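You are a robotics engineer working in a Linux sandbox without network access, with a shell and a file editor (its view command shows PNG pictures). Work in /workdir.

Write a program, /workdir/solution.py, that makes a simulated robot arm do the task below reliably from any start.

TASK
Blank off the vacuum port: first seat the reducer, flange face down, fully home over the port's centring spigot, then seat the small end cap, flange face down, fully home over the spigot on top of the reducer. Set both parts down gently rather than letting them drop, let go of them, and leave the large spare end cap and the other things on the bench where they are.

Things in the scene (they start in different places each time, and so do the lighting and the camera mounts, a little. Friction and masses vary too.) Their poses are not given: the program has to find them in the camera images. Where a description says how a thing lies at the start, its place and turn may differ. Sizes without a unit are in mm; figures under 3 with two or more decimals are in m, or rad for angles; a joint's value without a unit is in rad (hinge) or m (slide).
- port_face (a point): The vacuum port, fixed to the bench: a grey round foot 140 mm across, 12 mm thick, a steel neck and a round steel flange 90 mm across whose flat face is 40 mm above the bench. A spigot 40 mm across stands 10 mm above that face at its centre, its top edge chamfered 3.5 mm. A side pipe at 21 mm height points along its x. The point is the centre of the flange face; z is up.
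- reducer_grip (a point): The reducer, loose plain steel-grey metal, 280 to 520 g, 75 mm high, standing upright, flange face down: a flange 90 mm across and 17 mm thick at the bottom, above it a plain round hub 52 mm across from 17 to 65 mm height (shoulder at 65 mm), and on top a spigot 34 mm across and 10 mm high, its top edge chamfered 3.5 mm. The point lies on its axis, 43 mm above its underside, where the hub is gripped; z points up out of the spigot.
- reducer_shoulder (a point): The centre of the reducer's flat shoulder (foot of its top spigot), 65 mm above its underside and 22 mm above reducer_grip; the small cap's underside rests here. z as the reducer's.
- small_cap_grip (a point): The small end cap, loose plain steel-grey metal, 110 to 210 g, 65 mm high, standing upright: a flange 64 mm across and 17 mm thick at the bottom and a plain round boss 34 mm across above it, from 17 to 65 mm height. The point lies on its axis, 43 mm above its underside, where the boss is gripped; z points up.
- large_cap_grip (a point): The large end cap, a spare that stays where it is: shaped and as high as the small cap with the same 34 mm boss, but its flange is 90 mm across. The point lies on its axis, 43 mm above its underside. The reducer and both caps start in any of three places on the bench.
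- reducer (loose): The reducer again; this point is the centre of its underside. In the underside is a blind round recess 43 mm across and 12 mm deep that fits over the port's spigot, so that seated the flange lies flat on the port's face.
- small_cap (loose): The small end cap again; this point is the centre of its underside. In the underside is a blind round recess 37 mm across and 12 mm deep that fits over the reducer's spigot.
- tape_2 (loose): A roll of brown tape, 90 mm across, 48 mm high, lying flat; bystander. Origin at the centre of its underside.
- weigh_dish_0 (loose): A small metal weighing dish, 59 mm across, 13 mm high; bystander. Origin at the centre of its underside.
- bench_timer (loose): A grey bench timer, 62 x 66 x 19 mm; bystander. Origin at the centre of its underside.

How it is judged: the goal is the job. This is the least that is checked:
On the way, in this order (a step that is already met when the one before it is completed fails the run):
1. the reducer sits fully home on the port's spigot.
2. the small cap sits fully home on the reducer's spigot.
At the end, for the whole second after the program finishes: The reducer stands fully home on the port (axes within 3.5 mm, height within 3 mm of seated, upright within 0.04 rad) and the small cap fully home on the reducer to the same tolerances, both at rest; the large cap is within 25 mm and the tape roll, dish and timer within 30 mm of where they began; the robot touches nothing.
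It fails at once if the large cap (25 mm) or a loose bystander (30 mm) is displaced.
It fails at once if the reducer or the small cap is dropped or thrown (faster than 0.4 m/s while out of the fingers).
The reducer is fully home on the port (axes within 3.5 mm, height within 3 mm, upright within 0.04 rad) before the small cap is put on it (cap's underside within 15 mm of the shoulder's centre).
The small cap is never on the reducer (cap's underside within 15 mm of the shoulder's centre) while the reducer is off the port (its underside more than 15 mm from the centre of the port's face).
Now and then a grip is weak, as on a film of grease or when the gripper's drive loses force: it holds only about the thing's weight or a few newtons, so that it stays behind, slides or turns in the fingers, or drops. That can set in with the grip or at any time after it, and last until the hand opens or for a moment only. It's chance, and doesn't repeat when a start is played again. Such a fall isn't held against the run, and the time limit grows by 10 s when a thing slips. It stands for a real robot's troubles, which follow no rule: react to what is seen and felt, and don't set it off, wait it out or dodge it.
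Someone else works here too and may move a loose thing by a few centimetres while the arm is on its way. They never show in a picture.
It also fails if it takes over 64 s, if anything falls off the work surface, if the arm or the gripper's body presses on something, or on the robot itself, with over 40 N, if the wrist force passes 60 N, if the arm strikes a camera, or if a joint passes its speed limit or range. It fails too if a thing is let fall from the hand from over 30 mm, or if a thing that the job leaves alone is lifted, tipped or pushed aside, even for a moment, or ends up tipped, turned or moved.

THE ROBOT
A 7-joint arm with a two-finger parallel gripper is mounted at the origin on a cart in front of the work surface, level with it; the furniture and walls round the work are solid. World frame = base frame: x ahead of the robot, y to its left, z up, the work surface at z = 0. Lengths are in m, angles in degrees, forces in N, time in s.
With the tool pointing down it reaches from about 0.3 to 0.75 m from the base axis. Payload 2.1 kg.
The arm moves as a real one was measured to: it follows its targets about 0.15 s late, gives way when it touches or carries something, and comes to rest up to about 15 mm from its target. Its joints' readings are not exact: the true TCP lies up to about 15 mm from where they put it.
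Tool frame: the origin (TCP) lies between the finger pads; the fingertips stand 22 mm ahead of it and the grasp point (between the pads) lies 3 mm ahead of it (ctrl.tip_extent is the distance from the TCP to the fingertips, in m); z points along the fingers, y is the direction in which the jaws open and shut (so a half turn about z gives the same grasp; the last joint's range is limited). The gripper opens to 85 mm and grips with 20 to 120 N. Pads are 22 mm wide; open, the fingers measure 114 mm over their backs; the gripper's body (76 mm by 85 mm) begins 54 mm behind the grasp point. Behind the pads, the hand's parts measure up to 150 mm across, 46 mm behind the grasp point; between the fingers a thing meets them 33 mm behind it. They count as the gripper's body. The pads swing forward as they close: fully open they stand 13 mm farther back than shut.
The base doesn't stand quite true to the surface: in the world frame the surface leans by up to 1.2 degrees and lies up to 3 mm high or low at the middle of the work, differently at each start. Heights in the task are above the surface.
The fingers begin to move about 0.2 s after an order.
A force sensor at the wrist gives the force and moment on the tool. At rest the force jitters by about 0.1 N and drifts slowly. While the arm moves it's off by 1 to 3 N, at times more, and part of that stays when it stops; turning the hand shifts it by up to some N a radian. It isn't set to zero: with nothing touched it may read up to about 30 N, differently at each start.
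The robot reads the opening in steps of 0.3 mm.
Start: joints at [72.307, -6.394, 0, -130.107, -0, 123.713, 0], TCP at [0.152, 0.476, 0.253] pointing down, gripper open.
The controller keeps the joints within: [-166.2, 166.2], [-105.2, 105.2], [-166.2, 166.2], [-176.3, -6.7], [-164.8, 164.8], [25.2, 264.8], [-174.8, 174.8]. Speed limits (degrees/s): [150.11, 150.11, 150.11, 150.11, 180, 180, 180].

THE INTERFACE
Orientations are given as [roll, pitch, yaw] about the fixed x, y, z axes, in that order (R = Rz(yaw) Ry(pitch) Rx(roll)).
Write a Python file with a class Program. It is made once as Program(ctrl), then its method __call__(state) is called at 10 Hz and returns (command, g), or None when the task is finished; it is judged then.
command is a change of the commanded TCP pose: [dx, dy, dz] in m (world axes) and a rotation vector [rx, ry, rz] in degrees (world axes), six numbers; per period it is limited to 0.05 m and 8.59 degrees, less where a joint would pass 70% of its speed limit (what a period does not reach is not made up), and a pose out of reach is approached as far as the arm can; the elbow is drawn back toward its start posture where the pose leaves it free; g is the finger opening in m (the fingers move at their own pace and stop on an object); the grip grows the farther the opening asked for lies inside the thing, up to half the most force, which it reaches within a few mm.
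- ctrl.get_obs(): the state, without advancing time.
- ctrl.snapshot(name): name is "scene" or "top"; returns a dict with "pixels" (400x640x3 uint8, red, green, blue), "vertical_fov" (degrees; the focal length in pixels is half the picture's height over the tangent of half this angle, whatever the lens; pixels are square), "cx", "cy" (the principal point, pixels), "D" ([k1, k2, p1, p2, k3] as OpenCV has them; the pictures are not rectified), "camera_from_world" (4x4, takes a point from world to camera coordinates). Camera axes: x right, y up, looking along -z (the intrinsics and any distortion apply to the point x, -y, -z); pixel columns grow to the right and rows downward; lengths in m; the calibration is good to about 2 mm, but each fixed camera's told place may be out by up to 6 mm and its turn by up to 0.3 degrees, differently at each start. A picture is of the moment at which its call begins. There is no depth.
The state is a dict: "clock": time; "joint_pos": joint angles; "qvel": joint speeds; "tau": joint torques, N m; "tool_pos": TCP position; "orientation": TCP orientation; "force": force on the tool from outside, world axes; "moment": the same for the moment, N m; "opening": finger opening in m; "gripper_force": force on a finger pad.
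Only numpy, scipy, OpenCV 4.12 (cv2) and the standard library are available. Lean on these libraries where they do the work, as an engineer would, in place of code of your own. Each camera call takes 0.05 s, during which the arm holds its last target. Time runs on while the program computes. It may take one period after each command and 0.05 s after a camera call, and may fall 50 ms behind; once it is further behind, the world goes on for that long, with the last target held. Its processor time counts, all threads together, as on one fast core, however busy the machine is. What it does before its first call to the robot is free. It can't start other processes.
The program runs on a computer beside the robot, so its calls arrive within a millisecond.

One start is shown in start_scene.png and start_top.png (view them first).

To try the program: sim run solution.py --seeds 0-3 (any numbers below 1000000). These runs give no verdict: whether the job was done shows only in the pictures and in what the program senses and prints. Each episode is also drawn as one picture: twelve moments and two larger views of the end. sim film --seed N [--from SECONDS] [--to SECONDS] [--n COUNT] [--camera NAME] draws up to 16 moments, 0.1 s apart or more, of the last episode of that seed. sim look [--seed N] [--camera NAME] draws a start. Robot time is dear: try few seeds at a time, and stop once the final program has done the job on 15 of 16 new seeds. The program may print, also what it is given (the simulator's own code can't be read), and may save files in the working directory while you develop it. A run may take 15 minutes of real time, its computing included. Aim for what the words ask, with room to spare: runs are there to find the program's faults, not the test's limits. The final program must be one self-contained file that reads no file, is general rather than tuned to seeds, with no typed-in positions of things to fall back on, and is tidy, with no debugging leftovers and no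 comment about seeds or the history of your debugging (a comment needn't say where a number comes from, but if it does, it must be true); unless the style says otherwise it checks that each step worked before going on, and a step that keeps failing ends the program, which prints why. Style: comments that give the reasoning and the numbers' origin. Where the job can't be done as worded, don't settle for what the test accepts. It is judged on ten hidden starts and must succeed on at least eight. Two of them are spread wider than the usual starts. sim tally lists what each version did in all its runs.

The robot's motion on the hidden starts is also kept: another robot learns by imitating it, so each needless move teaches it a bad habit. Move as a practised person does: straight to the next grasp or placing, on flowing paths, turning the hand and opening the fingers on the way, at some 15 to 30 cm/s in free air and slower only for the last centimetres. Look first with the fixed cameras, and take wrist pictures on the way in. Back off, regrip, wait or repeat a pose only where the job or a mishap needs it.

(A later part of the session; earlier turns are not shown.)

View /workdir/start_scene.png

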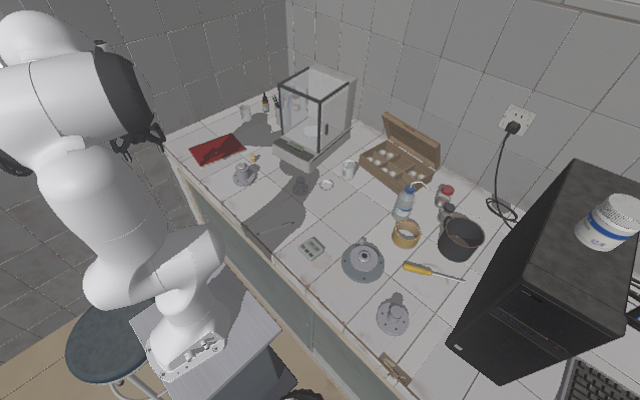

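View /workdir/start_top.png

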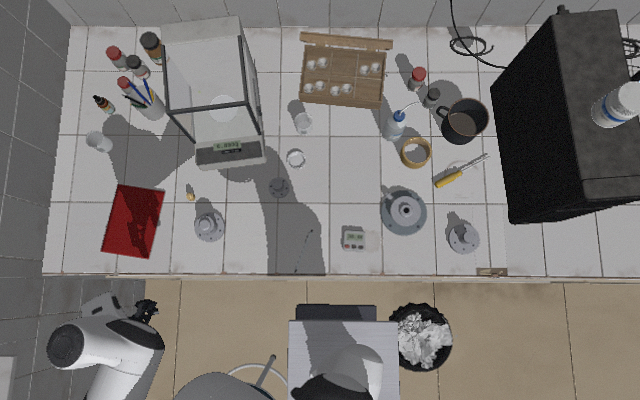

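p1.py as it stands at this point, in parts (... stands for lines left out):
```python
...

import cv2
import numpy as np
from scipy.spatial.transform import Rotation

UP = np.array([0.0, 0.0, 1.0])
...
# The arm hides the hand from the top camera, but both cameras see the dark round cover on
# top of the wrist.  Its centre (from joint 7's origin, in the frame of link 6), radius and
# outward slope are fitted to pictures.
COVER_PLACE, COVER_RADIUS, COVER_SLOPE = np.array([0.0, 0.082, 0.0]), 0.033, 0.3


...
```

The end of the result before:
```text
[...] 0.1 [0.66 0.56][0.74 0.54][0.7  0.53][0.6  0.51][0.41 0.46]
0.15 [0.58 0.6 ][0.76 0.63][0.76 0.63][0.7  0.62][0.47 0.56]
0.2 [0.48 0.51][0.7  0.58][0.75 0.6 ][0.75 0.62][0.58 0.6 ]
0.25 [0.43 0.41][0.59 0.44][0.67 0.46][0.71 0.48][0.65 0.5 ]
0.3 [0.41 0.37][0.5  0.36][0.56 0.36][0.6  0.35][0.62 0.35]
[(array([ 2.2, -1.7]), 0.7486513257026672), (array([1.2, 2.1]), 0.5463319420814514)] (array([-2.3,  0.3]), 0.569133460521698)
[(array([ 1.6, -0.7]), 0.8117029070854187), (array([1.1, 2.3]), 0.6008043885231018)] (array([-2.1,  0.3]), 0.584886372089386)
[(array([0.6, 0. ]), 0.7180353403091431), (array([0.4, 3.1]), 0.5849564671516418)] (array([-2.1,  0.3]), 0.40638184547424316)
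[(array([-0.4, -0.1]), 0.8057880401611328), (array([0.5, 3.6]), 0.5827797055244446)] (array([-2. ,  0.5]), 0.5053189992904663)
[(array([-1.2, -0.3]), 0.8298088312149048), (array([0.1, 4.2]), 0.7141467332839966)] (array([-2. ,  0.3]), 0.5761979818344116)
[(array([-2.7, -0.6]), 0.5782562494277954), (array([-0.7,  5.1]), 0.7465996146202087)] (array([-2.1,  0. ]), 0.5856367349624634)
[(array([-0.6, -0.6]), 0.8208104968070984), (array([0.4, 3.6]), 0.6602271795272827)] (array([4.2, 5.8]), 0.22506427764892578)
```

```bash
cd /workdir; sed -i 's/np.array(\[0.0, 0.082, 0.0\]), 0.033, 0.3/np.array([0.0, 0.074, 0.0]), 0.0335, 0.17/; s/^from scipy.spatial.transform import Rotation/from scipy.optimize import minimize\n&/' p1.py
cat > p2.py <<'E'


def search(views, world, name, around):
    """Find a part that has fallen near a place and may stand askew or on something else.

    Returns the centre of its underside and its axis, or None if both views don't agree.
    """
    top, scene = views
    box = np.append(around[:2], 0) + list(itertools.product((-0.16, 0.16), (-0.16, 0.16), (0, 0.15)))
    patches = [Patch(view.pixels, view.camera.project(box), 15, thin_edges) for view in views]

    def axis_of(tilt):
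        return Rotation.from_rotvec([*tilt, 0]).apply(UP)

    def scores(index, middles, tilt):
        """The score at each of the middles, by the outline as it looks at their mean."""
        camera, mean, axis = views[index].camera, middles.mean(0), axis_of(tilt)
        return patches[index].scores(*outline(camera, name, mean - MIDDLE * axis, axis, 0.005),
                                     camera.project(middles) - camera.project(mean))

    def vacant(middles):
        """The part can't be inside the bench or another thing, whose edges would fit it too."""
        free = np.array([world.over_bench(m) for m in middles]) > MIDDLE - 0.006
        for other in SHAPES.keys() - {name}:
            away = middles - world.place(other)
            for radius, _, height in SHAPES[other]:
                free &= (norm(away[:, :2]) > radius + 0.02) | (away[:, 2] > height + 0.012)
        return free

    def misfit(pose):
        return -sum(scores(i, pose[None, :3], pose[3:])[0] for i in (0, 1))

    level = np.insert(around[:2] + grid(0.16, 0.004), 2, 0.05, axis=1)
    guesses = []
    for tilt in grid(0.6, 0.2):
        chart = scores(0, level, tilt)
        for _ in range(4):      # follow each peak's ray down from the top camera
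            peak = level[chart.argmax()]
            ray = (top.camera.eye - peak) / (top.camera.eye - peak)[2]
            middles = peak + np.arange(-0.03, 0.1, 0.002)[:, None] * ray
            total = (chart.max() + scores(1, middles, tilt)) * vacant(middles)
            guesses.append((total.max(), np.r_[middles[total.argmax()], tilt]))
            chart[norm(level - peak) < 0.02] = -1
    steps = np.eye(6, 5) * [0.002, 0.002, 0.003, 0.1, 0.1]
    fits = [minimize(misfit, pose, method="Nelder-Mead", options={"initial_simplex": pose + steps, "maxfev": 80})
            for _, pose in sorted(guesses, key=lambda guess: -guess[0])[:5]]
    pose = min(fits, key=lambda fit: fit.fun).x
    if min(scores(i, pose[None, :3], pose[3:])[0] for i in (0, 1)) < SEEN + 0.05:
        return None
    return pose[:3] - MIDDLE * axis_of(pose[3:]), axis_of(pose[3:])


# ------------------------------------------------------------------------------ motion

CRUISE, CLIMB, CREEP = 0.28, 0.20, 0.028    # across, up and down, onto a spigot
ACCELERATION = 0.55
LAG = 0.2           # the task's 0.15 s and half a period
HEADROOM = 0.020    # kept over whatever is passed
DOWN = Rotation.from_euler("x", np.pi)


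def rotation_of(pose):
    """A pose is x, y, z, the hand's lean about x and y, and its yaw."""
    return Rotation.from_rotvec([pose[3], pose[4], 0]) * Rotation.from_euler("z", pose[5]) * DOWN


def pose_of(arm):
    tilt = lean(-arm.frame[:, 2])
    ahead = Rotation.from_rotvec(-tilt).apply(arm.frame[:, 0])
    return np.r_[arm.tcp, tilt[:2], np.arctan2(ahead[1], ahead[0])]


class Servo:
    """Leads a wanted pose smoothly to a goal, and trims the command so the arm follows it.

    Joint friction and the load leave the arm millimetres and a degree from its command.
    That gap, taken against the command of one lag ago, is added to the next command.
    """

    ACROSS, HEIGHT, LEAN, YAW = slice(0, 2), slice(2, 3), slice(3, 5), slice(5, 6)

    def __init__(self, pose, clock):
        self.wanted, self.speed, self.trim = pose.copy(), np.zeros(6), np.zeros(6)
        self.times, self.sent = [clock - 0.1], [pose.copy()]

    def step(self, goal, actual, clock, across=CRUISE, down=CLIMB, trim=True):
        """The next command.  In contact the trim is held, or it would wind up the force."""
        dt = float(np.clip(clock - self.times[-1], 0.1, 0.17))
        up_or_down = CLIMB if goal[2] > self.wanted[2] else down
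        for part, top, rate in ((self.ACROSS, across, ACCELERATION), (self.HEIGHT, up_or_down, ACCELERATION),
                                (self.LEAN, 0.4, 1.5), (self.YAW, 0.6, 1.5)):
            way = goal[part] - self.wanted[part]
            braking = np.sqrt(1.6 * rate * norm(way) + (0.4 * rate * dt) ** 2) - 0.4 * rate * dt
            self.speed[part] += limited(limited(way / dt, min(top, braking)) - self.speed[part], rate * dt)
        self.wanted = self.wanted + self.speed * dt

        if trim:
            then, before = (np.array([np.interp(t, self.times, line) for line in np.transpose(self.sent)])
                            for t in (clock - LAG - dt / 2, clock - LAG - dt / 2 - 0.15))
            # At speed the gap is mostly lag that isn't known well enough, so it is not learnt.
            calm = 1 / (1 + (norm((then - before)[:2]) / 0.015) ** 2)
            weight = np.array([1, 1, 1 / (1 + ((then - before)[2] / 0.008) ** 2), 1, 1, 0.3]) * calm
            most = np.array([0.03, 0.03, 0.03, 0.06, 0.06, 0.06])
            self.trim = np.clip(self.trim + 0.6 * weight * (then - actual - self.trim), -most, most)

        last, pose = self.sent[-1], self.wanted + self.trim
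        self.times, self.sent = self.times[-8:] + [clock], self.sent[-8:] + [pose]
        turn = rotation_of(pose) * rotation_of(last).inv()
        return np.r_[pose[:3] - last[:3], turn.as_rotvec(degrees=True)]


# -------------------------------------------------------------------------------- task

# The TCP is held 53 mm above a part's underside.  The fingertips then clear the flange by
# 15 mm, and the reducer's top stays 8 mm short of the palm.
GRIP_HEIGHT = 0.053
TOUCH, PRESS = 4.0, 9.0     # just over the force sensor's error in motion; a seating push
ATTEMPTS = 4


class Mishap(Exception):
    """A step went wrong, and the part has to be found and taken again."""


class GiveUp(Exception):
    """The job can't be finished."""


class Program:
    def __init__(self, ctrl):
        cv2.setNumThreads(1)        # all threads' time counts, so more of them gain nothing
        self.ctrl, self.world, self.script = ctrl, World(), self.job()
        self.state = self.servo = None
        self.opening = 0.085
        self.holding = None
        self.askew = {}             # the axes of parts that don't stand on the bench
        self.strayed = {}           # parts seen once at a new place, not yet confirmed
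        self.pictures = 0

    def __call__(self, state):
        self.read(state)
        try:
            return next(self.script, None)
        except GiveUp as reason:
            print(f"Stopped: {reason}.")
            return None

    def job(self):
        self.look_round()
        self.servo = Servo(self.pose(), self.state["clock"])
        for name in (REDUCER, CAP):
            for attempt in range(1, ATTEMPTS + 1):
                try:
                    yield from self.pick(name)
                    yield from self.carry(name)
                    yield from self.seat(name)
                    yield from self.let_go()
                    if not self.looks_home(name):
                        raise Mishap("is not home after its release")
                    break
                except Mishap as mishap:
                    print(f"The {name} {mishap}.")
                    yield from self.let_go()
                    if attempt == ATTEMPTS:
                        raise GiveUp(f"the {name} could not be seated in {ATTEMPTS} attempts") from None
                    if (yield from self.find_again(name)):
                        break
        yield from self.come_to_rest()
        print("Both parts are home.")

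    # --- sensing

    def read(self, state):
        self.state = state
        self.world.read_joints(state["joint_pos"])

    def pose(self):
        return pose_of(self.world.arm())

    def wrench(self):
        return np.r_[self.state["force"], self.state["moment"]]

    def axis(self, name):
        return self.askew.get(name, self.world.normal())

    def picture(self, camera):
        self.read(self.ctrl.get_obs())
        return Picture(camera, self.ctrl.snapshot(camera), self.world, self.state["opening"])

    def look_round(self):
        for _ in range(3):
            views = [self.picture("top"), self.picture("scene")]
            found = survey(*views)
            if found:
                break
        else:
            raise GiveUp("the port and the three parts are not all to be seen")
        for name, pixels in found.items():
            for view in views:
                self.world.see_thing(view, name, pixels[view.name], 0.2)
            self.world.stand_on_bench(name)

    def glance(self, camera=None):
        """Take a picture on the way, every third from the top, and find the robot in it."""
        self.pictures += 1
        view, world = self.picture(camera or ("scene" if self.pictures % 3 else "top")), self.world
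        marks = [(view.find_cover, lambda x: world.arm(x).cover, 0.45, 0.8)]
        if view.name == "scene":
            marks.append((view.find_hand, lambda x: world.on_tool(-0.05 * UP, x), 0.35, 0.5))
        # The noise given is well above the scatter, as like pictures repeat like errors.
        drawn = world.x.copy()
        for find, point, least, noise in marks:
            shift, score = find(10)
            if score > least:
                world.see(view, point, ("joints", "flex"), view.camera.project(point(drawn)) + shift, noise)
        return view

    def watch_bench(self, view, name):
        """Follow a standing part, which someone may move by a few centimetres."""
        world, base = self.world, self.world.place(name)
        edges = view.outline(name, base, world.normal())
        if edges is None or name in self.askew:
            return
        middle = base + MIDDLE * world.normal()
        slope, moves = view.camera.slope(middle)[:, :2], grid(0.075, 0.0025)
        for other in SHAPES.keys() - {name}:
            moves = moves[norm(moves + (base - world.place(other))[:2]) > RADIUS[other] + 0.015]
        patch = Patch(view.pixels, edges[0], 0.08 * norm(slope).max(), thin_edges)
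        shift, here = patch.best(*edges, grid(0.003, 0.001) @ slope.T)

        # Judge the best place anywhere near by the outline as it shows there.
        move = np.append(np.linalg.solve(slope, patch.best(*edges, moves @ slope.T)[0]), 0)
        moved = view.outline(name, base + move, world.normal()) if norm(move) > 0.006 else None
        rest, there = patch.best(*moved, grid(1, 0.5)) if moved else (None, 0.0)
        before = self.strayed.pop(name, None)
        if there > max(SEEN, here + 0.1):
            if before is None or norm(move - before) > 0.006:
                self.strayed[name] = move
                return
            world.doubt(name, 0.1)
            world.see_thing(view, name, view.camera.project(middle + move) + rest, 0.4)
            world.stand_on_bench(name)
        elif here > SEEN:
            world.see_thing(view, name, view.camera.project(middle) + shift, 0.7)

    def watch_held(self, view, name):
        """Measure where the part sits in the fingers; a weak grip lets it slide along them."""
        world, axis = self.world, -view.arm.frame[:, 2]
        base = view.arm.tcp + view.arm.frame @ world.x[SLOT["held"]]
        edges = view.outline(name, base, axis) if view.name == "scene" else None
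        if edges is None:
            return
        middle = base + MIDDLE * axis
        slides = np.arange(-0.035, 0.01, 0.002)[:, None] * (view.camera.slope(middle) @ axis)
        patch = Patch(view.pixels, edges[0], 12, thin_edges)
        shift, score = patch.best(*edges, grid(1, 0.5))
        slid, slid_score = patch.best(*edges, (slides[:, None] + grid(0.5, 0.5)).reshape(-1, 2))
        if slid_score > max(SEEN, score + 0.12):
            shift, score = slid, slid_score
            world.doubt("held", [0.001, 0, 0.02])
        if score > SEEN:
            world.see(view, lambda x: world.held(x, MIDDLE), ("joints", "flex", "held"),
                      view.camera.project(middle) + shift, 0.5)

    def looks_home(self, name):
        """False if two pictures both show the part off its seat.

        A part that has missed its spigot is at least 5 mm aside; one that is home, 1.5 mm.
        """
        for _ in range(2):
            view, home = self.picture("scene"), self.world.face(SEAT_OF[name])
            edges = view.outline(name, home, self.world.normal())
            if edges is None:       # the wrist is in the way, so what was felt has to do
                return True
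            shift, score = Patch(view.pixels, edges[0], 8, thin_edges).best(*edges, grid(7, 0.6))
            off = norm(shift) * norm(home - view.camera.eye) / view.camera.focal
            if score > 0.2 and off < 0.004:
                return True
        return False

    # --- moving

    def command(self, goal, **how):
        return self.servo.step(goal, self.pose(), self.state["clock"], **how), self.opening

    def travel(self, goal, down=CLIMB):
        """One step of a flowing path: up from where it is, over what is in the way, down."""
        world, here = self.world, self.servo.wanted
        way = goal[:2] - here[:2]
        if self.holding:
            hang, girth = world.x[SLOT["held"]][2], RADIUS[self.holding] + 0.01
        else:
            hang, girth = self.ctrl.tip_extent - 0.006, 0.06    # open pads stand farther back
        # Bystanders aren't located, so the whole bench counts as being as high as the tape roll.
        hurdles = [(here[2] - world.over_bench(here[:3]) + 0.045, 0.0)]
        for name in SHAPES.keys() - {self.holding}:
            to, reach = world.place(name)[:2] - here[:2], RADIUS[name] + girth
            if norm(to - way * np.clip(to @ way / (way @ way + 1e-9), 0, 1)) < reach:
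                hurdles.append((world.place(name)[2] + HEIGHT[name], max(norm(to) - reach, 0)))
        safe, across = goal[2], CRUISE
        for top, room in hurdles:
            safe = max(safe, top + hang + HEADROOM)
            climb = top + hang + HEADROOM - here[2]
            if climb > 0:           # don't get there before the climb is done
                across = min(across, room / (0.2 + climb / CLIMB) + CRUISE * ramp(climb, HEADROOM, 0))
        away = ramp(norm(way), 0.005, 0.012)
        arc = min(0.3 * norm(way), max(0.02, here[2] - safe))
        via = goal.copy()
        via[2] += away * (safe + arc - goal[2])
        return self.command(via, across=max(across, 0.04 * (1 - away)), down=down)

    def yaw_at(self, place):
        """The yaw that shows the scene camera the part between the two fingers."""
        return float(np.clip(np.arctan2(*(place - self.scene_eye)[1::-1]), 0.35, 1.0))

    def grasp_pose(self, name):
        world, axis, base = self.world, self.axis(name), self.world.place(name)

        def cost(yaw):
            """Turn from the best view only as far as it takes to keep the fingers off neighbours."""
            back = (self.opening / 2 + 0.015) * np.array([-np.sin(yaw), np.cos(yaw), 0])
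            room = min(norm((base + side * back - world.place(other))[:2]) - SHAPES[other][1][0]
                       for other in SHAPES.keys() - {name} for side in (1, -1))
            return max(0.04 - room, 0) + 0.01 * abs(yaw - self.yaw_at(base))

        yaw = min(self.yaw_at(base) + np.linspace(-0.9, 0.9, 13), key=cost)
        return np.r_[base + GRIP_HEIGHT * axis, lean(axis)[:2], yaw]

    def seat_pose(self, name, gap):
        """The pose that puts the held part square over its seat, a gap above home."""
        world, home = self.world, self.world.face(SEAT_OF[name])
        pose = np.r_[home + gap * world.normal(), lean(world.normal())[:2], self.yaw_at(home)]
        pose[:3] -= rotation_of(pose).apply(world.x[SLOT["held"]])
        return pose

    def from_home(self, name):
        return self.world.held() - self.world.face(SEAT_OF[name])

    def check_grip(self, name):
        if self.state["opening"] < WIDTH[name] - 0.004:
            raise Mishap("has slipped out of the fingers")

    # --- the steps of the job

    def pick(self, name):
        world, deadline = self.world, self.state["clock"] + 12
        self.opening = WIDTH[name] + 0.033      # for the reducer, all that the gripper has
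        while True:
            view = self.glance("scene" if self.strayed else None)
            for part in (name, SPARE, CAP)[:3 if name == REDUCER else 2]:
                if norm(world.place(part) - world.place(name)) < 0.17:      # itself and neighbours
                    self.watch_bench(view, part)
            goal, axis = self.grasp_pose(name), self.axis(name)
            off = self.pose() - goal
            # The fingers start 0.2 s late, so they are told to close as the hand arrives.
            if norm(off[:2]) < 0.004 and abs(off[2]) < 0.007 and name not in self.strayed:
                break
            if self.state["clock"] > deadline:
                raise Mishap("could not be reached")
            if off[2] > 0.045 or norm(off[:2]) > 0.1:
                free = self.wrench()
            elif (self.wrench() - free)[2] > 12:
                raise Mishap("was not clear for the fingers")
            above = self.servo.wanted[2] - goal[2]
            goal[:2] += axis[:2] / axis[2] * np.clip(above, 0, 0.04)        # come in along its axis
            if name in self.strayed:
                goal[2] += min(above, 0.06)
            yield self.travel(goal, down=0.04 + 2.5 * max(above, 0))

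        self.opening = WIDTH[name] - 0.008      # far enough inside for the full grip
        for period in range(15):
            before = self.state["opening"]
            yield self.command(goal, trim=period < 3)
            if self.state["opening"] < WIDTH[name] + 0.003 and before - self.state["opening"] < 0.002:
                break
        if abs(self.state["opening"] - WIDTH[name]) > 0.003:
            raise Mishap("was not caught squarely")

        def in_tool(x):
            """The jaws centre the part between them and leave its other two coordinates."""
            arm = world.arm(x)
            grip = (x[SLOT[name]] + GRIP_HEIGHT * axis - arm.tcp) @ arm.frame
            return grip * [1, 0, 1] + GRIP_HEIGHT * UP

        world.define("held", in_tool, (name, "joints", "flex"), [0.001, 0.0003, 0.0005])
        self.holding = name

    def carry(self, name):
        """Bring the part to just over its spigot, without stopping if it is in line by then."""
        deadline = self.state["clock"] + 7
        while True:
            self.watch_held(self.glance(), name)
            self.check_grip(name)
            off, goal = self.from_home(name), self.seat_pose(name, SPIGOT + 0.002)
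            if off[2] < SPIGOT + 0.009 and norm(off[:2]) < 0.0025:
                return
            if self.state["clock"] > deadline:
                return
            yield self.travel(goal, down=CREEP + 2.5 * max(self.servo.wanted[2] - goal[2] - 0.012, 0))

    def seat(self, name):
        """Lower the part until it is felt to stand on the face, not on the spigot."""
        world, free, goal = self.world, self.wrench(), self.seat_pose(name, 0)
        gap, deadline, stuck = self.from_home(name)[2], self.state["clock"] + 7, 0
        while self.state["clock"] < deadline:
            self.check_grip(name)
            load, before, gap = self.wrench() - free, gap, self.from_home(name)[2]
            if gap > SPIGOT + 0.003 and load[2] < TOUCH:
                free += 0.5 * load
            stopped = load[2] > TOUCH and before - gap < 0.0008
            if gap < 0.004 and stopped or gap < -0.006:
                break
            stuck = stuck + 1 if stopped else max(stuck - 1, 0)
            if stuck > 2:
                # The recess's rim rests on the spigot on the side to which the part must go,
                # and the moment about the part's underside tells which side that is.
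                moment = load[3:] + np.cross(world.arm().tcp - world.held(), load[:3])
                goal[:2] += limited(np.array([-moment[1], moment[0]]) / load[2], 0.0012)
            rate = CREEP * np.clip(1 - load[2] / PRESS, -0.5, 1)
            goal[2] = self.servo.wanted[2] - 0.1 * rate
            yield self.command(goal, trim=gap > SPIGOT and load[2] < TOUCH)
        else:
            raise Mishap("would not go over its spigot")

        # Home: that ties the hand to the seat, and the part to both.
        base = SEAT_OF[name]
        world.measure(lambda x: world.held(x) - world.face(base, x), ("joints", "flex", "held", base),
                      0, [0.001, 0.001, 0.0007])
        world.define(name, lambda x: world.face(base, x), [base], [0.0009, 0.0009, 0.0001])
        world.measure(lambda x: world.held(x) - x[SLOT[name]], ("joints", "flex", "held", name), 0, 0.0007)

    def let_go(self):
        """Open the fingers where they are, then rise until they are over the part."""
        name, self.holding = self.holding, None
        self.opening = min(max(self.opening, WIDTH.get(name, 1) + 0.033), 0.085)
        goal = self.pose()
        self.released_at = goal[:3].copy()
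        for _ in range(10):
            if self.state["opening"] > self.opening - 0.022:
                break
            yield self.command(goal, trim=False)
        goal[2] += 0.065
        while self.servo.wanted[2] < goal[2] - 0.03:
            yield self.command(goal)

    def come_to_rest(self):
        goal = self.servo.wanted.copy()
        goal[2] = self.released_at[2] + 0.075
        for _ in range(6):
            yield self.command(goal)

    def find_again(self, name):
        """Locate a part after a mishap.  Returns whether it has ended up home."""
        world, around = self.world, self.released_at
        yield from self.come_to_rest()
        base, view = world.place(name), self.picture("scene")
        edges = view.outline(name, base, world.normal())
        if edges and abs(world.over_bench(base)) < 0.003:      # most often it has just stayed behind
            shift, score = Patch(view.pixels, edges[0], 6, thin_edges).best(*edges, grid(5, 0.6))
            if score > SEEN + 0.07:
                world.doubt(name, 0.02)
                world.see_thing(view, name, view.camera.project(base + MIDDLE * world.normal()) + shift, 0.3)
                world.stand_on_bench(name)
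                return False

        # It takes both cameras, so swing the arm aside, away from the scene camera.
        bearing = np.arctan2(around[1], around[0]) + 0.6
        aside = np.array([0.45 * np.cos(bearing), 0.45 * np.sin(bearing), 0.2, 0, 0, self.servo.wanted[5]])
        while norm((self.servo.wanted - aside)[:3]) > 0.002:
            self.glance()
            yield self.travel(aside)
        found = search([self.picture("top"), self.picture("scene")], world, name, around)
        if found is None:
            raise GiveUp(f"the {name} has fallen over or out of sight")
        base, axis = found
        world.define(name, lambda x: base, [name], 0.0015)
        self.askew[name] = axis
        if abs(world.over_bench(base)) < 0.004 and norm(axis - world.normal()) < 0.1:
            del self.askew[name]
            world.stand_on_bench(name)
        return norm(base - world.face(SEAT_OF[name])) < 0.003
E
python3 - <<'E'
s=open('p2.py').read()
s=s.replace("self.state = self.servo = None","self.state = self.servo = self.scene_eye = self.released_at = None")
s=s.replace("        for name, pixels in found.items():","        self.scene_eye = views[1].camera.eye\n        for name, pixels in found.items():")
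s=s.replace('world, deadline = self.world, self.state["clock"] + 12','world, free, deadline = self.world, self.wrench(), self.state["clock"] + 12')
open('p2.py','w').write(s)
E
cat > rec.py <<'E'

import pickle as _pk, sys as _sys, time as _time
_LOG=[]
_best=Patch.best
def _b(self,p,n,s):
    r=_best(self,p,n,s);f=_sys._getframe(1);_LOG.append(('best',f.f_code.co_name,f.f_locals.get('name'),len(p),r));return r
Patch.best=_b
_P=Program
class Program(_P):
    rows=[];shots=[]
    def picture(s,c):
        v=_P.picture(s,c);s.shots.append((s.state,c,v.shot,s.world.x.copy(),s.holding));_LOG.append(('pic',c));return v
    def __call__(s,st):
        t=_time.process_time()
        try:r=_P.__call__(s,st)
        except Exception:
            import traceback;print(traceback.format_exc());r=None
        g=s.script.gi_yieldfrom
        s.rows.append(dict(st=st,ph=g.gi_code.co_name if g else '-',x=s.world.x.copy(),sd=np.sqrt(np.diag(s.world.cov)),pose=s.pose(),want=s.servo.wanted.copy(),trim=s.servo.trim.copy(),cmd=r,off=s.from_home(s.holding) if s.holding else None,log=_LOG[:],cpu=_time.process_time()-t));_LOG.clear()
        if r is None:
            n='data/r_%d.pkl'%_time.time_ns();_pk.dump((s.rows,s.shots),open(n,'wb'));print(n)
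        return r
E
cat > go.sh <<'E'
cat p1.py p2.py > solution.py; cat solution.py rec.py $2 > dev.py
sim run dev.py --seeds $1 | tee out.txt | grep -v 'data/r_\|printed:'
python3 - <<'F'
import re,os
for b in re.split(r'(?m)^(?=seed \d+:)',open('out.txt').read()):
    m=re.search(r'seed (\d+):.*?(data/r_\d+\.pkl)',b,re.S)
    if m: os.rename(m[2],f'data/run_{m[1]}.pkl')
F
E
cat > show.py <<'E'
import sys,pickle,numpy as np
rows,shots=pickle.load(open(f'data/run_{sys.argv[1]}.pkl','rb'))
a,b=(float(sys.argv[2]),float(sys.argv[3])) if len(sys.argv)>2 else (0,99)
f=lambda v,k=1,p=1:' '.join(f'{x*k:.{p}f}' for x in v)
for r in rows[1:]:
    st=r['st']
    if a<=st['clock']<=b:print(f"{st['clock']:.2f} {r['ph'][:5]} P {f(r['pose'][:3],1e3,0)} L {f(r['pose'][3:5],57.3)} e {f(r['pose'][:3]-st['tool_pos'],1e3)} tr {f(r['trim'][:3],1e3,0)} F {f(st['force'])} o{st['opening']*1e3:.0f}/{st['gripper_force']:.0f}",('OFF '+f(r['off'],1e3)+' h '+f(r['x'][25:28],1e3)) if r['off'] is not None else '', ('M '+f(st['moment'],1,2)) if r['ph']=='seat' else '',' '.join(l[1][0].upper() if l[0]=='pic' else f"{l[1].split('_')[-1][:2]}({f(l[4][0])}|{l[4][1]:.2f})" for l in r['log']))
print('joints',f(rows[-1]['x'][15:22],57.3,2),'flex',f(rows[-1]['x'][22:25],1e3),'cpu',np.percentile([r['cpu'] for r in rows],[50,95]))
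E
bash go.sh 0; python3 show.py 0
```

```text
seed 0: ran (19.37 s, 0.97 s of it while the program computed)
  peaks (forces smoothed over 0.04 s; joint_speed as a share of its limit): {'wrist_N': 9.99, 'joint_speed': 0.33}
    The reducer is not home after its release.
    Both parts are home.
seed 0 drawn, picture: /workdir/pics/film_26_0.png
1 run
0.65 pick P 152 476 251 L -0.2 0.1 e 0.0 -0.0 -0.0 tr 3 -6 0 F 2.2 4.9 -8.0 o85/0   S co(3.0 -9.1|0.11) ha(-2.3 0.7|0.34) be(-0.1 0.0|0.56) be(-0.1 0.0|0.56)
0.80 pick P 159 470 249 L -0.5 0.3 e 1.7 -0.1 0.1 tr 3 -9 1 F 1.0 6.4 -8.5 o85/0   T co(-0.4 -1.9|0.66) be(-0.4 -0.5|0.58) be(-0.5 -0.5|0.58)
0.95 pick P 173 446 245 L -1.0 1.1 e -2.5 0.2 -1.3 tr 3 -10 1 F 2.0 4.8 -9.3 o85/0   S co(-4.0 -8.0|0.14) ha(-3.0 1.1|0.46) be(-0.8 0.2|0.57) be(-0.8 0.1|0.57)
1.10 pick P 193 409 246 L -0.7 1.7 e -2.9 0.4 -1.3 tr 3 -11 2 F 3.3 4.8 -8.7 o85/0   S co(5.3 -1.5|0.27) ha(-0.5 0.1|0.48) be(-0.2 -0.0|0.56) be(-0.2 0.0|0.56)
1.25 pick P 213 369 249 L -0.1 1.8 e -2.3 0.5 -1.3 tr 3 -11 2 F 2.8 4.5 -8.0 o85/0   T co(0.5 -1.3|0.69) be(-0.1 -0.2|0.57) be(-0.1 -0.2|0.57)
1.40 pick P 231 330 250 L 0.5 1.8 e -2.5 0.5 -1.4 tr 3 -12 2 F 3.2 5.8 -8.6 o85/0   S co(1.9 -0.7|0.49) ha(-0.1 0.1|0.44) be(-0.2 0.1|0.56) be(-0.2 0.1|0.56)
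1.55 pick P 251 292 250 L 1.1 1.6 e -2.5 0.8 -1.3 tr 3 -12 2 F 3.2 5.2 -7.6 o85/0   S co(1.6 -0.5|0.53) ha(-0.2 -0.1|0.63) be(-0.2 -0.0|0.56) be(-0.2 0.0|0.56)
1.70 pick P 269 254 246 L 1.3 1.4 e -2.7 1.2 -1.3 tr 3 -12 2 F 3.7 4.3 -7.9 o85/0   T co(-0.3 0.5|0.65) be(0.0 -0.1|0.55) be(0.0 -0.1|0.55)
1.85 pick P 285 212 237 L 0.8 1.7 e -2.5 1.6 -1.0 tr 3 -12 2 F 4.4 3.4 -8.8 o85/0   S co(0.4 -0.4|0.59) ha(0.0 -0.2|0.63) be(-0.1 0.0|0.57) be(-0.1 0.0|0.57)
2.00 pick P 302 173 225 L 0.6 1.7 e -2.4 1.6 -1.0 tr 3 -12 2 F 3.7 3.7 -8.0 o85/0   S co(0.3 -0.2|0.61) ha(0.1 0.1|0.64) be(0.0 0.1|0.56) be(0.0 0.1|0.56)
2.15 pick P 320 136 213 L 1.1 1.4 e -2.3 2.0 -1.1 tr 4 -12 2 F 3.1 4.5 -8.8 o85/0   T co(-0.3 0.2|0.72) be(-0.1 -0.1|0.57) be(-0.1 -0.1|0.57)
2.30 pick P 338 99 203 L 1.7 0.9 e -2.0 2.1 -1.2 tr 4 -12 1 F 3.6 4.7 -7.5 o85/0   S co(0.5 0.0|0.65) ha(0.0 0.0|0.64) be(-0.1 0.0|0.56) be(-0.1 0.0|0.56)
2.45 pick P 355 63 190 L 2.4 0.3 e -1.6 2.0 -1.3 tr 5 -12 1 F 3.4 4.5 -8.7 o85/0   S co(0.2 0.3|0.65) ha(0.1 0.0|0.62) be(0.0 0.1|0.54) be(0.0 0.1|0.54)
2.60 pick P 372 28 177 L 2.7 -0.2 e -1.3 2.1 -1.4 tr 6 -12 1 F 3.0 2.9 -8.6 o85/0   T co(-0.2 0.1|0.72) be(0.2 -0.1|0.49) be(0.2 -0.1|0.49)
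2.75 pick P 392 -11 166 L 2.2 -0.8 e -1.1 2.0 -1.7 tr 6 -13 1 F 4.4 4.7 -9.3 o85/0   S co(0.5 0.5|0.68) ha(-0.1 0.0|0.57) be(-0.0 -0.2|0.40) be(-0.1 -0.2|0.40)
2.90 pick P 411 -48 154 L 2.1 -1.0 e -0.8 2.0 -1.9 tr 7 -13 1 F 4.4 2.5 -7.6 o85/0   S co(0.3 0.5|0.69) ha(-0.1 -0.1|0.58) be(-0.2 -0.2|0.40) be(-0.2 -0.2|0.40)
3.05 pick P 428 -78 142 L 2.1 -0.9 e -0.6 2.0 -1.8 tr 8 -12 0 F 3.8 2.1 -7.2 o85/0   T co(-0.1 0.0|0.73)
3.20 pick P 441 -99 129 L 1.7 -0.7 e -0.5 1.8 -2.1 tr 9 -12 -0 F 3.6 3.0 -8.3 o85/0   S co(0.4 0.5|0.80) ha(-0.1 0.0|0.60) be(-0.2 -0.1|0.33) be(-0.2 0.0|0.33)
3.35 pick P 450 -113 118 L 1.1 -0.2 e -0.4 1.8 -2.2 tr 9 -9 -1 F 3.9 2.4 -7.5 o85/0   S co(0.2 0.4|0.81) ha(-0.1 0.0|0.59) be(-0.3 -0.1|0.32) be(-0.3 -0.1|0.32)
3.50 pick P 453 -115 102 L 1.0 0.0 e -0.5 1.7 -2.2 tr 9 -6 -2 F 4.4 4.1 -8.4 o85/0   T co(-0.1 0.1|0.76)
3.65 pick P 453 -111 80 L 0.8 0.3 e -0.8 1.7 -2.4 tr 9 -5 -2 F 3.2 4.2 -8.8 o85/0   S co(0.0 0.4|0.74) ha(-0.3 0.0|0.59) be(-0.2 0.0|0.35) be(-0.2 0.0|0.35)
3.80 pick P 452 -109 59 L -0.1 0.7 e -1.1 1.6 -2.6 tr 9 -4 -2 F 3.9 4.2 -8.5 o85/0   S co(-0.1 0.3|0.75) ha(-0.2 0.1|0.58) be(-0.2 -0.3|0.38) be(-0.2 -0.3|0.38)
3.95 pick P 453 -109 48 L -0.6 0.7 e -1.2 1.4 -2.6 tr 9 -4 -0 F 3.5 4.7 -9.0 o85/0   
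4.05 pick P 454 -110 46 L -0.6 0.5 e -1.2 1.4 -2.6 tr 8 -3 3 F 3.5 4.5 -8.3 o85/0   
4.15 pick P 455 -111 46 L -0.4 0.3 e -1.2 1.4 -2.6 tr 8 -3 3 F 3.7 4.1 -8.2 o73/0   
4.25 pick P 456 -111 46 L -0.1 0.2 e -1.2 1.4 -2.6 tr 8 -3 3 F 3.8 3.6 -7.3 o59/0   
4.35 pick P 458 -110 48 L 0.2 -0.2 e -1.2 1.4 -2.6 tr 8 -3 3 F 3.1 4.0 -11.0 o50/63   
4.45 carry P 458 -109 48 L 0.5 -0.2 e -1.3 1.4 -2.6 tr 5 -2 5 F 3.8 4.4 -11.6 o50/63 OFF -79.7 -143.0 -40.6 h -3.5 0.0 48.6  T co(0.1 0.0|0.78)
4.60 carry P 458 -108 48 L 0.7 -0.2 e -1.4 1.7 -2.8 tr 4 -2 7 F 3.5 4.4 -10.1 o50/63 OFF -79.4 -142.0 -40.6 h -2.8 -0.0 48.2  S co(0.0 0.3|0.75) ha(-0.1 0.0|0.56) he(-0.3 -0.9|0.36) he(-0.2 -1.0|0.36)
4.75 carry P 459 -110 50 L 0.3 -0.3 e -1.4 1.9 -3.0 tr 1 -0 8 F 2.8 3.6 -11.9 o50/63 OFF -77.9 -143.3 -37.7 h -2.3 -0.0 47.9  S co(0.1 0.3|0.73) ha(0.0 -0.1|0.56) he(-0.2 -0.8|0.33) he(-0.2 -0.8|0.33)
4.90 carry P 464 -110 65 L -0.4 -1.0 e -1.4 1.9 -3.0 tr -5 1 9 F 4.1 3.6 -11.8 o50/63 OFF -72.1 -144.7 -23.2 h -2.3 -0.0 47.9  T co(0.1 -0.1|0.76)
5.05 carry P 465 -107 94 L -0.1 -1.1 e -0.9 2.0 -3.1 tr -9 1 10 F 3.7 3.7 -11.5 o50/63 OFF -70.0 -141.4 6.4 h -2.1 -0.0 47.6  S co(0.5 0.2|0.78) ha(0.2 0.0|0.58) he(0.2 -0.6|0.37) he(0.1 -0.6|0.37)
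5.20 carry P 463 -97 126 L 1.0 -1.0 e -0.4 2.5 -3.1 tr -9 3 10 F 3.3 2.2 -10.6 o50/63 OFF -72.0 -130.2 38.1 h -2.0 -0.1 47.4  S co(0.4 0.1|0.81) ha(0.1 -0.2|0.57) he(0.0 -0.5|0.34) he(-0.0 -0.5|0.34)
5.35 carry P 464 -74 142 L 1.8 -0.9 e -0.5 2.7 -3.1 tr -7 3 10 F 2.8 3.7 -9.0 o50/63 OFF -71.1 -106.8 54.9 h -2.0 -0.1 47.4  T co(0.0 0.1|0.76)
5.50 carry P 475 -41 146 L 1.6 -1.0 e -0.8 2.9 -3.0 tr -6 3 9 F 1.8 4.0 -10.5 o50/63 OFF -60.4 -73.6 58.8 h -1.9 -0.1 47.4  S co(0.1 0.0|0.73) ha(-0.1 -0.1|0.59) he(-0.4 -0.2|0.30) he(-0.6 2.4|0.34)
5.65 carry P 494 -6 147 L 0.9 -1.0 e -1.0 3.1 -3.1 tr -4 3 8 F 3.1 5.9 -9.7 o50/63 OFF -41.4 -39.6 59.2 h -1.9 -0.1 47.3  S co(0.3 0.1|0.67) ha(-0.1 -0.1|0.55) he(-0.3 -0.3|0.29) he(-0.3 2.6|0.36)
5.80 carry P 511 18 141 L 0.4 -0.8 e -1.3 3.0 -3.1 tr -2 3 8 F 4.5 5.5 -10.2 o50/63 OFF -24.1 -15.7 53.4 h -1.9 -0.1 47.3  T co(0.0 0.1|0.75)
5.95 carry P 522 32 130 L 0.1 -0.2 e -1.5 3.1 -3.2 tr 0 2 7 F 4.9 5.3 -10.5 o50/63 OFF -13.8 -2.2 42.3 h -1.9 -0.1 47.3  S co(0.0 0.1|0.68) ha(-0.2 0.0|0.56) he(-0.3 0.2|0.27) he(-0.3 0.2|0.27)
6.10 carry P 527 37 118 L -0.0 0.7 e -1.8 3.3 -3.3 tr 4 0 6 F 4.0 5.5 -11.1 o50/63 OFF -9.6 3.5 30.7 h -1.9 -0.1 47.4  S co(-0.1 0.1|0.64) ha(-0.1 0.0|0.55) he(-0.3 0.3|0.28) he(-0.3 0.3|0.28)
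6.25 carry P 530 38 110 L -0.2 1.2 e -1.8 3.3 -3.3 tr 6 -1 6 F 3.1 4.5 -11.3 o50/63 OFF -7.6 3.4 23.0 h -1.9 -0.1 47.4  T co(0.1 -0.1|0.78)
6.40 carry P 532 35 106 L -0.2 1.5 e -1.7 3.2 -3.4 tr 8 -1 6 F 3.5 4.4 -11.4 o50/63 OFF -5.9 1.3 19.1 h -1.9 -0.1 47.4  S co(0.5 0.2|0.68) ha(0.0 0.0|0.55) he(-0.1 0.2|0.22) he(0.8 4.4|0.27)
6.55 carry P 533 34 103 L -0.0 1.5 e -1.7 3.3 -3.4 tr 9 -1 5 F 2.9 3.9 -11.2 o50/63 OFF -4.4 -0.5 15.8 h -1.9 -0.1 47.4  S co(0.2 0.2|0.75) ha(-0.1 -0.1|0.56) he(-0.3 0.3|0.24) he(0.6 3.9|0.30)
6.70 seat P 535 33 100 L 0.1 1.1 e -1.7 3.2 -3.4 tr 9 -1 5 F 4.0 4.5 -11.0 o50/63 OFF -2.0 -0.9 12.5 h -1.9 -0.1 47.4 M 0.09 -0.17 -0.06 T co(0.1 0.0|0.79)
6.85 seat P 537 34 98 L 0.2 0.6 e -1.7 3.1 -3.4 tr 8 -1 5 F 3.8 4.4 -10.9 o50/63 OFF 0.6 -0.2 11.0 h -1.9 -0.1 47.4 M 0.10 -0.16 -0.05 
6.95 seat P 538 34 98 L 0.2 0.4 e -1.7 3.1 -3.4 tr 7 -1 4 F 3.2 4.5 -10.4 o50/63 OFF 1.8 0.2 10.3 h -1.9 -0.1 47.4 M 0.10 -0.15 -0.05 
7.05 seat P 539 34 96 L 0.3 0.3 e -1.7 3.1 -3.4 tr 7 -1 4 F 2.2 3.2 -7.3 o50/63 OFF 2.5 0.4 8.5 h -1.9 -0.1 47.4 M -0.33 0.35 -0.04 
7.15 seat P 538 33 94 L 0.3 0.4 e -1.7 3.0 -3.4 tr 7 -1 4 F 3.3 4.2 -10.0 o50/63 OFF 1.4 -0.7 6.6 h -1.9 -0.1 47.4 M 0.00 -0.04 -0.04 
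7.25 seat P 538 33 91 L 0.3 0.3 e -1.7 3.0 -3.4 tr 7 -1 4 F 3.1 4.3 -11.4 o50/63 OFF 1.3 -0.6 3.4 h -1.9 -0.1 47.4 M 0.04 -0.08 -0.05 
7.35 seat P 538 34 89 L 0.3 0.2 e -1.7 3.0 -3.4 tr 7 -1 4 F -0.0 3.8 -4.7 o50/63 OFF 1.4 -0.1 1.5 h -1.9 -0.1 47.4 M -0.13 0.77 -0.03 
7.45 let_g P 537 34 88 L 0.4 0.3 e -2.3 3.1 -4.2 tr 7 -1 4 F -1.0 3.5 0.2 o50/64   
7.55 let_g P 537 34 88 L 0.5 0.2 e -2.3 3.1 -4.2 tr 7 -1 4 F -0.8 3.2 0.0 o50/64   
7.65 let_g P 537 33 88 L 0.6 0.2 e -2.3 3.1 -4.2 tr 7 -1 4 F 0.2 3.5 -3.3 o50/64   
7.75 let_g P 538 34 88 L 0.7 0.1 e -2.3 3.1 -4.2 tr 7 -1 4 F 3.4 4.5 -7.8 o63/0   
7.85 let_g P 539 35 88 L 0.8 -0.0 e -2.3 3.1 -4.2 tr 6 -2 4 F 3.7 4.5 -8.0 o77/0   
7.95 let_g P 539 35 89 L 0.8 -0.1 e -2.3 3.1 -4.2 tr 6 -2 5 F 3.1 4.5 -8.6 o85/0   
8.05 let_g P 542 36 93 L 0.9 -0.6 e -2.3 3.1 -4.2 tr 3 -3 6 F 3.0 4.8 -9.9 o85/0   
8.15 let_g P 548 37 112 L 1.2 -1.7 e -1.1 3.5 4.0 tr -2 -4 7 F 2.7 3.7 -9.4 o85/0   S ho(0.2 1.2|0.31) S ho(0.1 1.4|0.33)
8.35 find_ P 547 37 137 L 1.4 -1.6 e -2.1 3.6 -4.2 tr -4 -5 7 F 2.4 3.4 -7.1 o85/0   
8.45 find_ P 548 37 149 L 1.6 -2.0 e -2.1 3.7 -4.2 tr -3 -5 7 F 2.2 4.1 -8.8 o85/0   
8.55 find_ P 549 38 166 L 1.6 -2.1 e -2.0 3.9 -4.3 tr -4 -6 8 F 3.9 3.9 -8.7 o85/0   
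8.65 find_ P 550 39 183 L 1.6 -2.0 e -2.0 4.1 -4.3 tr -5 -7 8 F 3.8 2.9 -7.6 o85/0   
8.75 find_ P 548 38 192 L 1.6 -1.8 e -1.9 4.2 -4.2 tr -4 -7 6 F 3.8 4.7 -6.9 o85/0   
8.85 find_ P 546 37 192 L 1.4 -1.5 e -2.0 4.3 -4.2 tr -3 -7 5 F 3.0 4.6 -8.5 o85/0   
8.95 find_ P 545 36 190 L 1.2 -1.1 e -1.8 4.1 -4.6 tr -2 -7 4 F 2.9 4.1 -8.0 o85/0   S S co(0.5 -0.5|0.68) ha(0.1 -0.3|0.54)
9.15 find_ P 545 36 188 L 1.1 -0.9 e -1.5 4.2 -3.6 tr -1 -6 5 F 3.7 3.7 -8.6 o85/0   S co(0.3 -0.2|0.70) ha(0.0 -0.1|0.54)
9.30 find_ P 542 44 192 L 0.5 -0.2 e -1.5 4.2 -3.6 tr -3 -4 6 F 3.8 3.3 -9.3 o85/0   T co(0.0 -0.1|0.78)
9.45 find_ P 534 65 207 L 0.2 0.4 e -1.6 4.3 -3.4 tr -5 -4 6 F 4.5 3.8 -7.1 o85/0   S co(0.3 -0.4|0.64) ha(0.0 -0.1|0.52)
9.60 find_ P 513 97 220 L 0.1 1.1 e -1.8 4.3 -3.1 tr -6 -4 6 F 5.8 3.4 -5.3 o85/0   S co(0.3 -0.4|0.65) ha(-0.1 -0.1|0.50)
9.75 find_ P 482 132 221 L -0.2 1.6 e -2.2 4.0 -3.0 tr -7 -4 6 F 3.2 4.4 -8.1 o85/0   T co(-0.1 0.1|0.76)
9.90 find_ P 450 164 220 L -0.9 2.0 e -2.8 3.9 -2.5 tr -7 -4 6 F 2.1 5.6 -9.1 o85/0   S co(-0.2 -0.5|0.61) ha(-0.3 0.0|0.60)
10.05 find_ P 422 194 221 L -1.6 1.8 e -3.4 3.6 -2.3 tr -7 -3 6 F 3.1 6.0 -8.7 o85/0   S co(-0.2 -0.4|0.57) ha(-0.2 0.1|0.59)
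10.20 find_ P 394 226 222 L -2.0 1.6 e -3.6 3.3 -2.3 tr -7 -3 6 F 2.4 6.3 -8.9 o85/0   T co(-0.1 0.0|0.74)
10.35 find_ P 370 251 222 L -2.1 1.4 e -4.0 2.9 -2.2 tr -7 -3 6 F 2.8 4.5 -8.4 o85/0   S co(-0.3 -0.2|0.58) ha(0.0 0.1|0.66)
10.50 find_ P 353 265 217 L -2.5 1.7 e -4.2 2.6 -2.2 tr -5 -2 5 F 2.9 4.6 -7.4 o85/0   S co(0.2 -0.1|0.60) ha(0.0 0.2|0.66)
10.65 pick P 344 276 204 L -1.8 0.9 e -3.7 5.2 -8.3 tr 1 -1 3 F 3.2 4.4 -8.0 o85/0   T S T co(0.0 -0.2|0.72) be(0.1 -0.2|0.50) be(0.1 -0.2|0.50)
11.47 pick P 344 276 204 L -1.8 0.8 e -4.0 2.2 -2.3 tr 12 -2 -7 F 2.7 4.7 -8.3 o85/0   S co(0.1 -0.1|0.59) ha(0.0 0.2|0.66) be(0.0 0.2|0.56) be(0.0 0.2|0.56)
11.62 pick P 355 273 192 L -0.5 0.0 e -3.9 2.0 -2.3 tr 15 -2 -8 F 1.6 4.2 -6.9 o79/0   S co(-0.1 0.0|0.59) ha(0.0 0.0|0.65) be(0.0 0.3|0.55) be(0.0 0.2|0.55)
11.78 pick P 383 261 168 L 1.2 -0.5 e -3.5 1.8 -2.3 tr 16 -2 -8 F 2.5 3.1 -8.1 o67/0   T co(0.1 -0.1|0.75) be(0.0 -0.2|0.49) be(0.0 -0.2|0.49)
11.93 pick P 421 244 149 L 1.8 -0.4 e -3.4 1.8 -2.6 tr 16 -2 -8 F 4.4 2.6 -8.5 o67/0   S co(0.2 0.1|0.66) ha(0.0 0.2|0.60) be(0.0 0.2|0.55) be(0.0 0.2|0.55)
12.07 pick P 462 230 140 L 2.0 -0.6 e -3.3 2.0 -2.8 tr 17 -2 -8 F 4.3 4.8 -8.2 o67/0   S co(0.3 0.1|0.69) ha(0.0 0.1|0.58) be(0.0 0.2|0.36) be(0.2 2.6|0.38) be(0.0 -0.1|0.37)
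12.22 pick P 500 215 129 L 2.0 -0.8 e -3.1 2.3 -2.9 tr 17 -2 -8 F 4.1 3.8 -6.9 o67/0   T co(0.0 -0.2|0.76)
12.38 pick P 530 203 115 L 1.9 -0.8 e -3.2 2.6 -3.2 tr 17 -2 -8 F 3.9 4.2 -8.9 o67/0   S co(0.1 0.2|0.64) ha(-0.2 0.1|0.52) be(-0.1 0.1|0.37) be(0.2 2.1|0.38) be(0.0 -0.1|0.38)
12.53 pick P 551 196 101 L 1.8 -0.7 e -3.2 2.7 -3.4 tr 16 -2 -7 F 3.8 5.3 -8.0 o67/0   S co(0.3 0.2|0.80) ha(-0.1 0.1|0.49) be(-0.1 0.1|0.38) be(-0.1 0.2|0.38)
12.68 pick P 562 193 88 L 1.6 -0.2 e -3.2 2.8 -3.5 tr 14 -3 -7 F 3.8 4.0 -7.8 o67/0   T co(0.0 -0.2|0.76)
12.82 pick P 561 192 68 L 1.2 0.7 e -3.2 2.7 -3.6 tr 12 -2 -7 F 3.4 4.4 -8.4 o67/0   S co(0.5 0.3|0.69) ha(-0.2 0.0|0.53) be(0.0 0.1|0.43) be(0.0 0.1|0.43)
12.97 pick P 559 191 50 L 0.7 0.9 e -3.4 2.6 -3.7 tr 11 -2 -5 F 3.9 4.0 -8.5 o67/0   S co(0.0 0.5|0.41) ha(-0.2 0.1|0.53) be(0.0 0.1|0.43) be(0.0 0.1|0.43)
13.12 pick P 559 192 42 L 0.5 0.7 e -3.5 2.5 -3.7 tr 9 -2 -1 F 3.0 4.5 -8.3 o67/0   
13.22 pick P 559 194 41 L 0.4 0.4 e -3.5 2.5 -3.7 tr 8 -3 3 F 3.2 4.4 -7.9 o67/0   
13.32 pick P 560 195 42 L 0.4 0.2 e -3.4 2.4 -3.7 tr 8 -3 3 F 3.2 4.3 -8.5 o54/0   
13.43 pick P 561 195 45 L 0.3 -0.1 e -3.4 2.4 -3.7 tr 8 -3 3 F 3.3 5.2 -8.0 o39/0   
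13.53 pick P 563 195 48 L 0.3 -0.4 e -3.4 2.4 -3.7 tr 8 -3 3 F 3.2 4.9 -9.3 o32/60   
13.62 carry P 563 195 49 L 0.3 -0.4 e -3.3 2.3 -3.7 tr 4 -5 6 F 3.3 4.6 -10.2 o32/60 OFF 23.1 156.6 -105.0 h -6.6 0.0 48.0  T co(0.2 -0.2|0.79)
13.78 carry P 562 194 48 L 0.3 -0.3 e -3.5 2.5 -3.8 tr 3 -5 8 F 3.3 4.6 -10.0 o32/60 OFF 22.1 156.5 -105.6 h -6.4 -0.0 47.8  S co(-0.2 0.3|0.59) ha(-0.1 0.0|0.49) he(-0.2 -0.4|0.37) he(-0.2 -0.4|0.37)
13.93 carry P 562 194 51 L 0.3 -0.6 e -3.5 2.6 -4.0 tr -0 -6 10 F 2.6 4.0 -10.8 o32/60 OFF 23.0 156.5 -102.0 h -6.2 -0.0 47.5  S co(-0.1 0.4|0.47) ha(0.0 0.0|0.48) he(-0.3 -0.3|0.37) he(-0.3 -0.2|0.37)
14.07 carry P 566 195 69 L 0.4 -1.6 e -3.4 2.7 -4.0 tr -5 -7 11 F 3.8 5.1 -9.5 o32/60 OFF 27.7 157.2 -84.5 h -6.2 -0.0 47.6  T co(0.2 -0.2|0.78)
14.22 carry P 566 195 101 L 0.3 -1.7 e -3.3 3.2 -3.8 tr -9 -9 11 F 4.0 5.9 -9.9 o32/60 OFF 27.5 157.4 -51.6 h -6.1 -0.0 47.5  S co(0.1 -0.2|0.81) ha(-0.1 -0.2|0.42) he(-0.1 -0.4|0.46) he(-0.1 -0.4|0.46)
14.38 carry P 561 185 138 L -0.2 -1.1 e -3.1 4.1 -3.4 tr -10 -11 11 F 3.8 4.2 -8.5 o32/60 OFF 22.2 147.2 -14.5 h -6.0 -0.0 47.3  S co(0.0 -0.2|0.63) ha(-0.1 -0.2|0.44) he(-0.2 -0.8|0.48) he(-0.3 -0.8|0.48)
14.53 carry P 555 160 170 L -0.6 -0.5 e -2.9 4.5 -3.3 tr -10 -12 11 F 3.9 5.8 -8.2 o32/60 OFF 15.5 122.8 17.1 h -5.9 -0.0 47.3  T co(0.2 -0.1|0.75)
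14.68 carry P 550 124 194 L -0.8 -0.1 e -2.5 5.1 -3.0 tr -10 -13 11 F 3.5 4.5 -8.9 o32/60 OFF 10.0 86.6 41.2 h -6.0 -0.1 47.2  S co(0.3 -0.2|0.60) ha(-0.1 -0.2|0.45) he(-0.2 -0.2|0.47) he(-0.1 -0.2|0.47)
14.82 carry P 545 82 206 L -0.7 0.1 e -2.0 5.4 -3.0 tr -10 -12 11 F 2.5 3.4 -8.5 o32/60 OFF 4.7 44.5 54.1 h -6.0 -0.1 47.1  S co(0.3 0.1|0.66) ha(0.2 0.0|0.49) he(-0.1 -0.2|0.38) he(-0.0 -0.2|0.38)
14.97 carry P 538 51 207 L -0.7 0.4 e -1.9 5.3 -2.8 tr -10 -12 10 F 3.0 3.3 -9.0 o32/60 OFF -2.6 13.4 54.9 h -5.9 -0.1 47.1  T co(0.2 0.2|0.78)
15.12 carry P 529 34 198 L -0.8 1.6 e -1.7 5.3 -2.8 tr -7 -9 9 F 2.8 3.7 -10.1 o32/60 OFF -12.5 -3.0 46.1 h -5.9 -0.1 47.0  S co(0.2 0.1|0.64) ha(0.1 0.1|0.48) he(0.0 -0.2|0.43) he(0.0 -0.2|0.43)
15.28 carry P 525 28 189 L -0.8 1.8 e -1.7 5.1 -2.9 tr 0 -6 7 F 3.3 3.8 -10.3 o32/60 OFF -16.6 -9.1 36.7 h -6.0 -0.1 47.0  S co(0.0 0.2|0.71) ha(0.2 0.0|0.50) he(0.0 0.2|0.38) he(-0.0 0.2|0.38)
15.43 carry P 527 29 182 L -0.6 1.3 e -1.7 4.9 -2.9 tr 4 -3 5 F 3.8 4.3 -9.7 o32/60 OFF -14.0 -8.2 29.3 h -5.9 -0.1 47.0  T co(0.0 0.1|0.78)
15.57 carry P 533 33 175 L -0.2 0.4 e -1.8 4.8 -3.0 tr 6 -2 4 F 3.5 3.8 -9.4 o32/60 OFF -7.8 -4.5 22.9 h -6.0 -0.1 47.0  S co(0.0 0.2|0.77) ha(0.1 0.0|0.48) he(-0.3 0.1|0.41) he(-0.3 0.2|0.41)
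15.72 carry P 536 36 168 L 0.0 -0.1 e -1.8 4.7 -3.2 tr 7 -2 3 F 4.2 4.6 -9.7 o32/60 OFF -3.6 -1.0 16.1 h -6.0 -0.1 47.0  S co(0.3 0.3|0.79) ha(0.0 0.0|0.48) he(-0.1 0.1|0.34) he(-0.1 0.1|0.34)
15.88 seat P 538 37 164 L 0.2 -0.3 e -1.9 4.6 -3.2 tr 8 -3 4 F 3.6 4.6 -9.9 o32/60 OFF -1.6 0.5 11.2 h -6.0 -0.1 47.0 M 0.12 -0.13 -0.05 T co(0.0 0.1|0.78)
16.02 seat P 539 37 162 L 0.2 -0.4 e -1.9 4.6 -3.2 tr 8 -3 5 F 3.5 4.3 -9.5 o32/60 OFF -0.9 0.4 10.0 h -6.0 -0.1 47.0 M 0.11 -0.11 -0.05 
16.12 seat P 539 37 162 L 0.3 -0.4 e -1.9 4.6 -3.2 tr 8 -3 5 F 3.6 4.5 -9.6 o32/60 OFF -0.8 0.1 9.9 h -6.0 -0.1 47.0 M 0.11 -0.11 -0.05 
16.23 seat P 539 37 161 L 0.3 -0.3 e -1.9 4.6 -3.2 tr 8 -3 5 F 3.6 4.3 -9.5 o32/60 OFF -0.9 -0.1 8.8 h -6.0 -0.1 47.0 M 0.10 -0.12 -0.05 
16.32 seat P 539 37 159 L 0.3 -0.2 e -1.9 4.6 -3.2 tr 8 -3 5 F 3.5 4.3 -9.4 o32/60 OFF -0.8 -0.1 6.4 h -6.0 -0.1 47.0 M 0.11 -0.11 -0.04 
16.43 seat P 540 37 156 L 0.3 -0.3 e -1.9 4.5 -3.2 tr 8 -3 5 F 3.5 4.1 -9.2 o32/60 OFF 0.1 0.1 3.7 h -6.0 -0.1 47.0 M 0.13 -0.23 -0.05 
16.52 seat P 540 37 153 L 0.3 -0.2 e -1.9 4.5 -3.2 tr 8 -3 5 F 3.6 4.8 -9.4 o32/60 OFF 0.1 0.2 0.7 h -6.0 -0.1 47.0 M 0.13 -0.16 -0.04 
16.62 seat P 540 37 150 L 0.3 -0.1 e -1.9 4.5 -3.2 tr 8 -3 5 F -0.1 2.9 7.9 o32/62 OFF 0.3 0.1 -2.2 h -6.0 -0.1 47.0 M -0.14 1.04 -0.02 
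16.73 let_g P 541 37 151 L 0.3 -0.3 e -2.3 4.7 -2.4 tr 8 -3 5 F 2.8 4.6 -5.9 o32/60   
16.82 let_g P 541 37 151 L 0.3 -0.3 e -2.3 4.7 -2.4 tr 8 -3 5 F 2.8 4.4 -6.2 o32/60   
16.93 let_g P 541 37 151 L 0.4 -0.3 e -2.3 4.7 -2.4 tr 8 -3 5 F 3.6 4.4 -9.7 o32/60   
17.02 let_g P 542 37 152 L 0.4 -0.4 e -2.3 4.7 -2.4 tr 7 -3 4 F 3.3 4.4 -7.5 o45/0   
17.12 let_g P 542 37 152 L 0.4 -0.5 e -2.3 4.7 -2.4 tr 7 -3 4 F 3.3 4.5 -7.6 o60/0   
17.23 let_g P 544 37 153 L 0.5 -0.6 e -2.3 4.7 -2.4 tr 6 -3 4 F 3.3 4.1 -8.9 o67/0   
17.32 let_g P 547 38 158 L 0.5 -1.2 e -2.2 4.7 -2.4 tr 2 -3 5 F 2.8 4.6 -9.4 o67/0   
17.43 come_ P 551 39 169 L 0.7 -1.9 e -2.2 4.8 -2.5 tr -2 -4 6 F 3.2 4.7 -10.2 o67/0   S ho(0.1 0.0|0.42)
17.57 come_ P 550 39 195 L 0.9 -1.8 e -2.1 5.1 -2.4 tr -4 -5 6 F 3.5 5.4 -8.1 o67/0   
17.68 come_ P 546 39 208 L 1.1 -1.4 e -2.0 5.3 -2.4 tr -6 -6 6 F 2.7 5.4 -8.1 o67/0   
17.77 come_ P 541 40 219 L 1.2 -0.9 e -2.0 5.5 -2.4 tr -5 -7 6 F 3.1 4.7 -8.2 o67/0   
17.88 come_ P 539 40 228 L 1.2 -0.5 e -2.0 5.7 -2.3 tr -4 -7 5 F 3.7 4.8 -7.6 o67/0   
17.98 come_ P 537 39 230 L 1.2 -0.3 e -2.0 5.7 -2.3 tr -3 -8 4 F 3.4 4.7 -7.3 o67/0   
18.07 - P 537 39 229 L 1.1 -0.1 e -2.0 5.7 -2.3 tr -3 -8 4 F 3.8 4.8 -7.8 o67/0   
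joints -0.04 0.25 0.25 -0.02 1.40 -0.26 0.00 flex 0.2 0.1 0.6 cpu [0.01760301 0.06137443]
```

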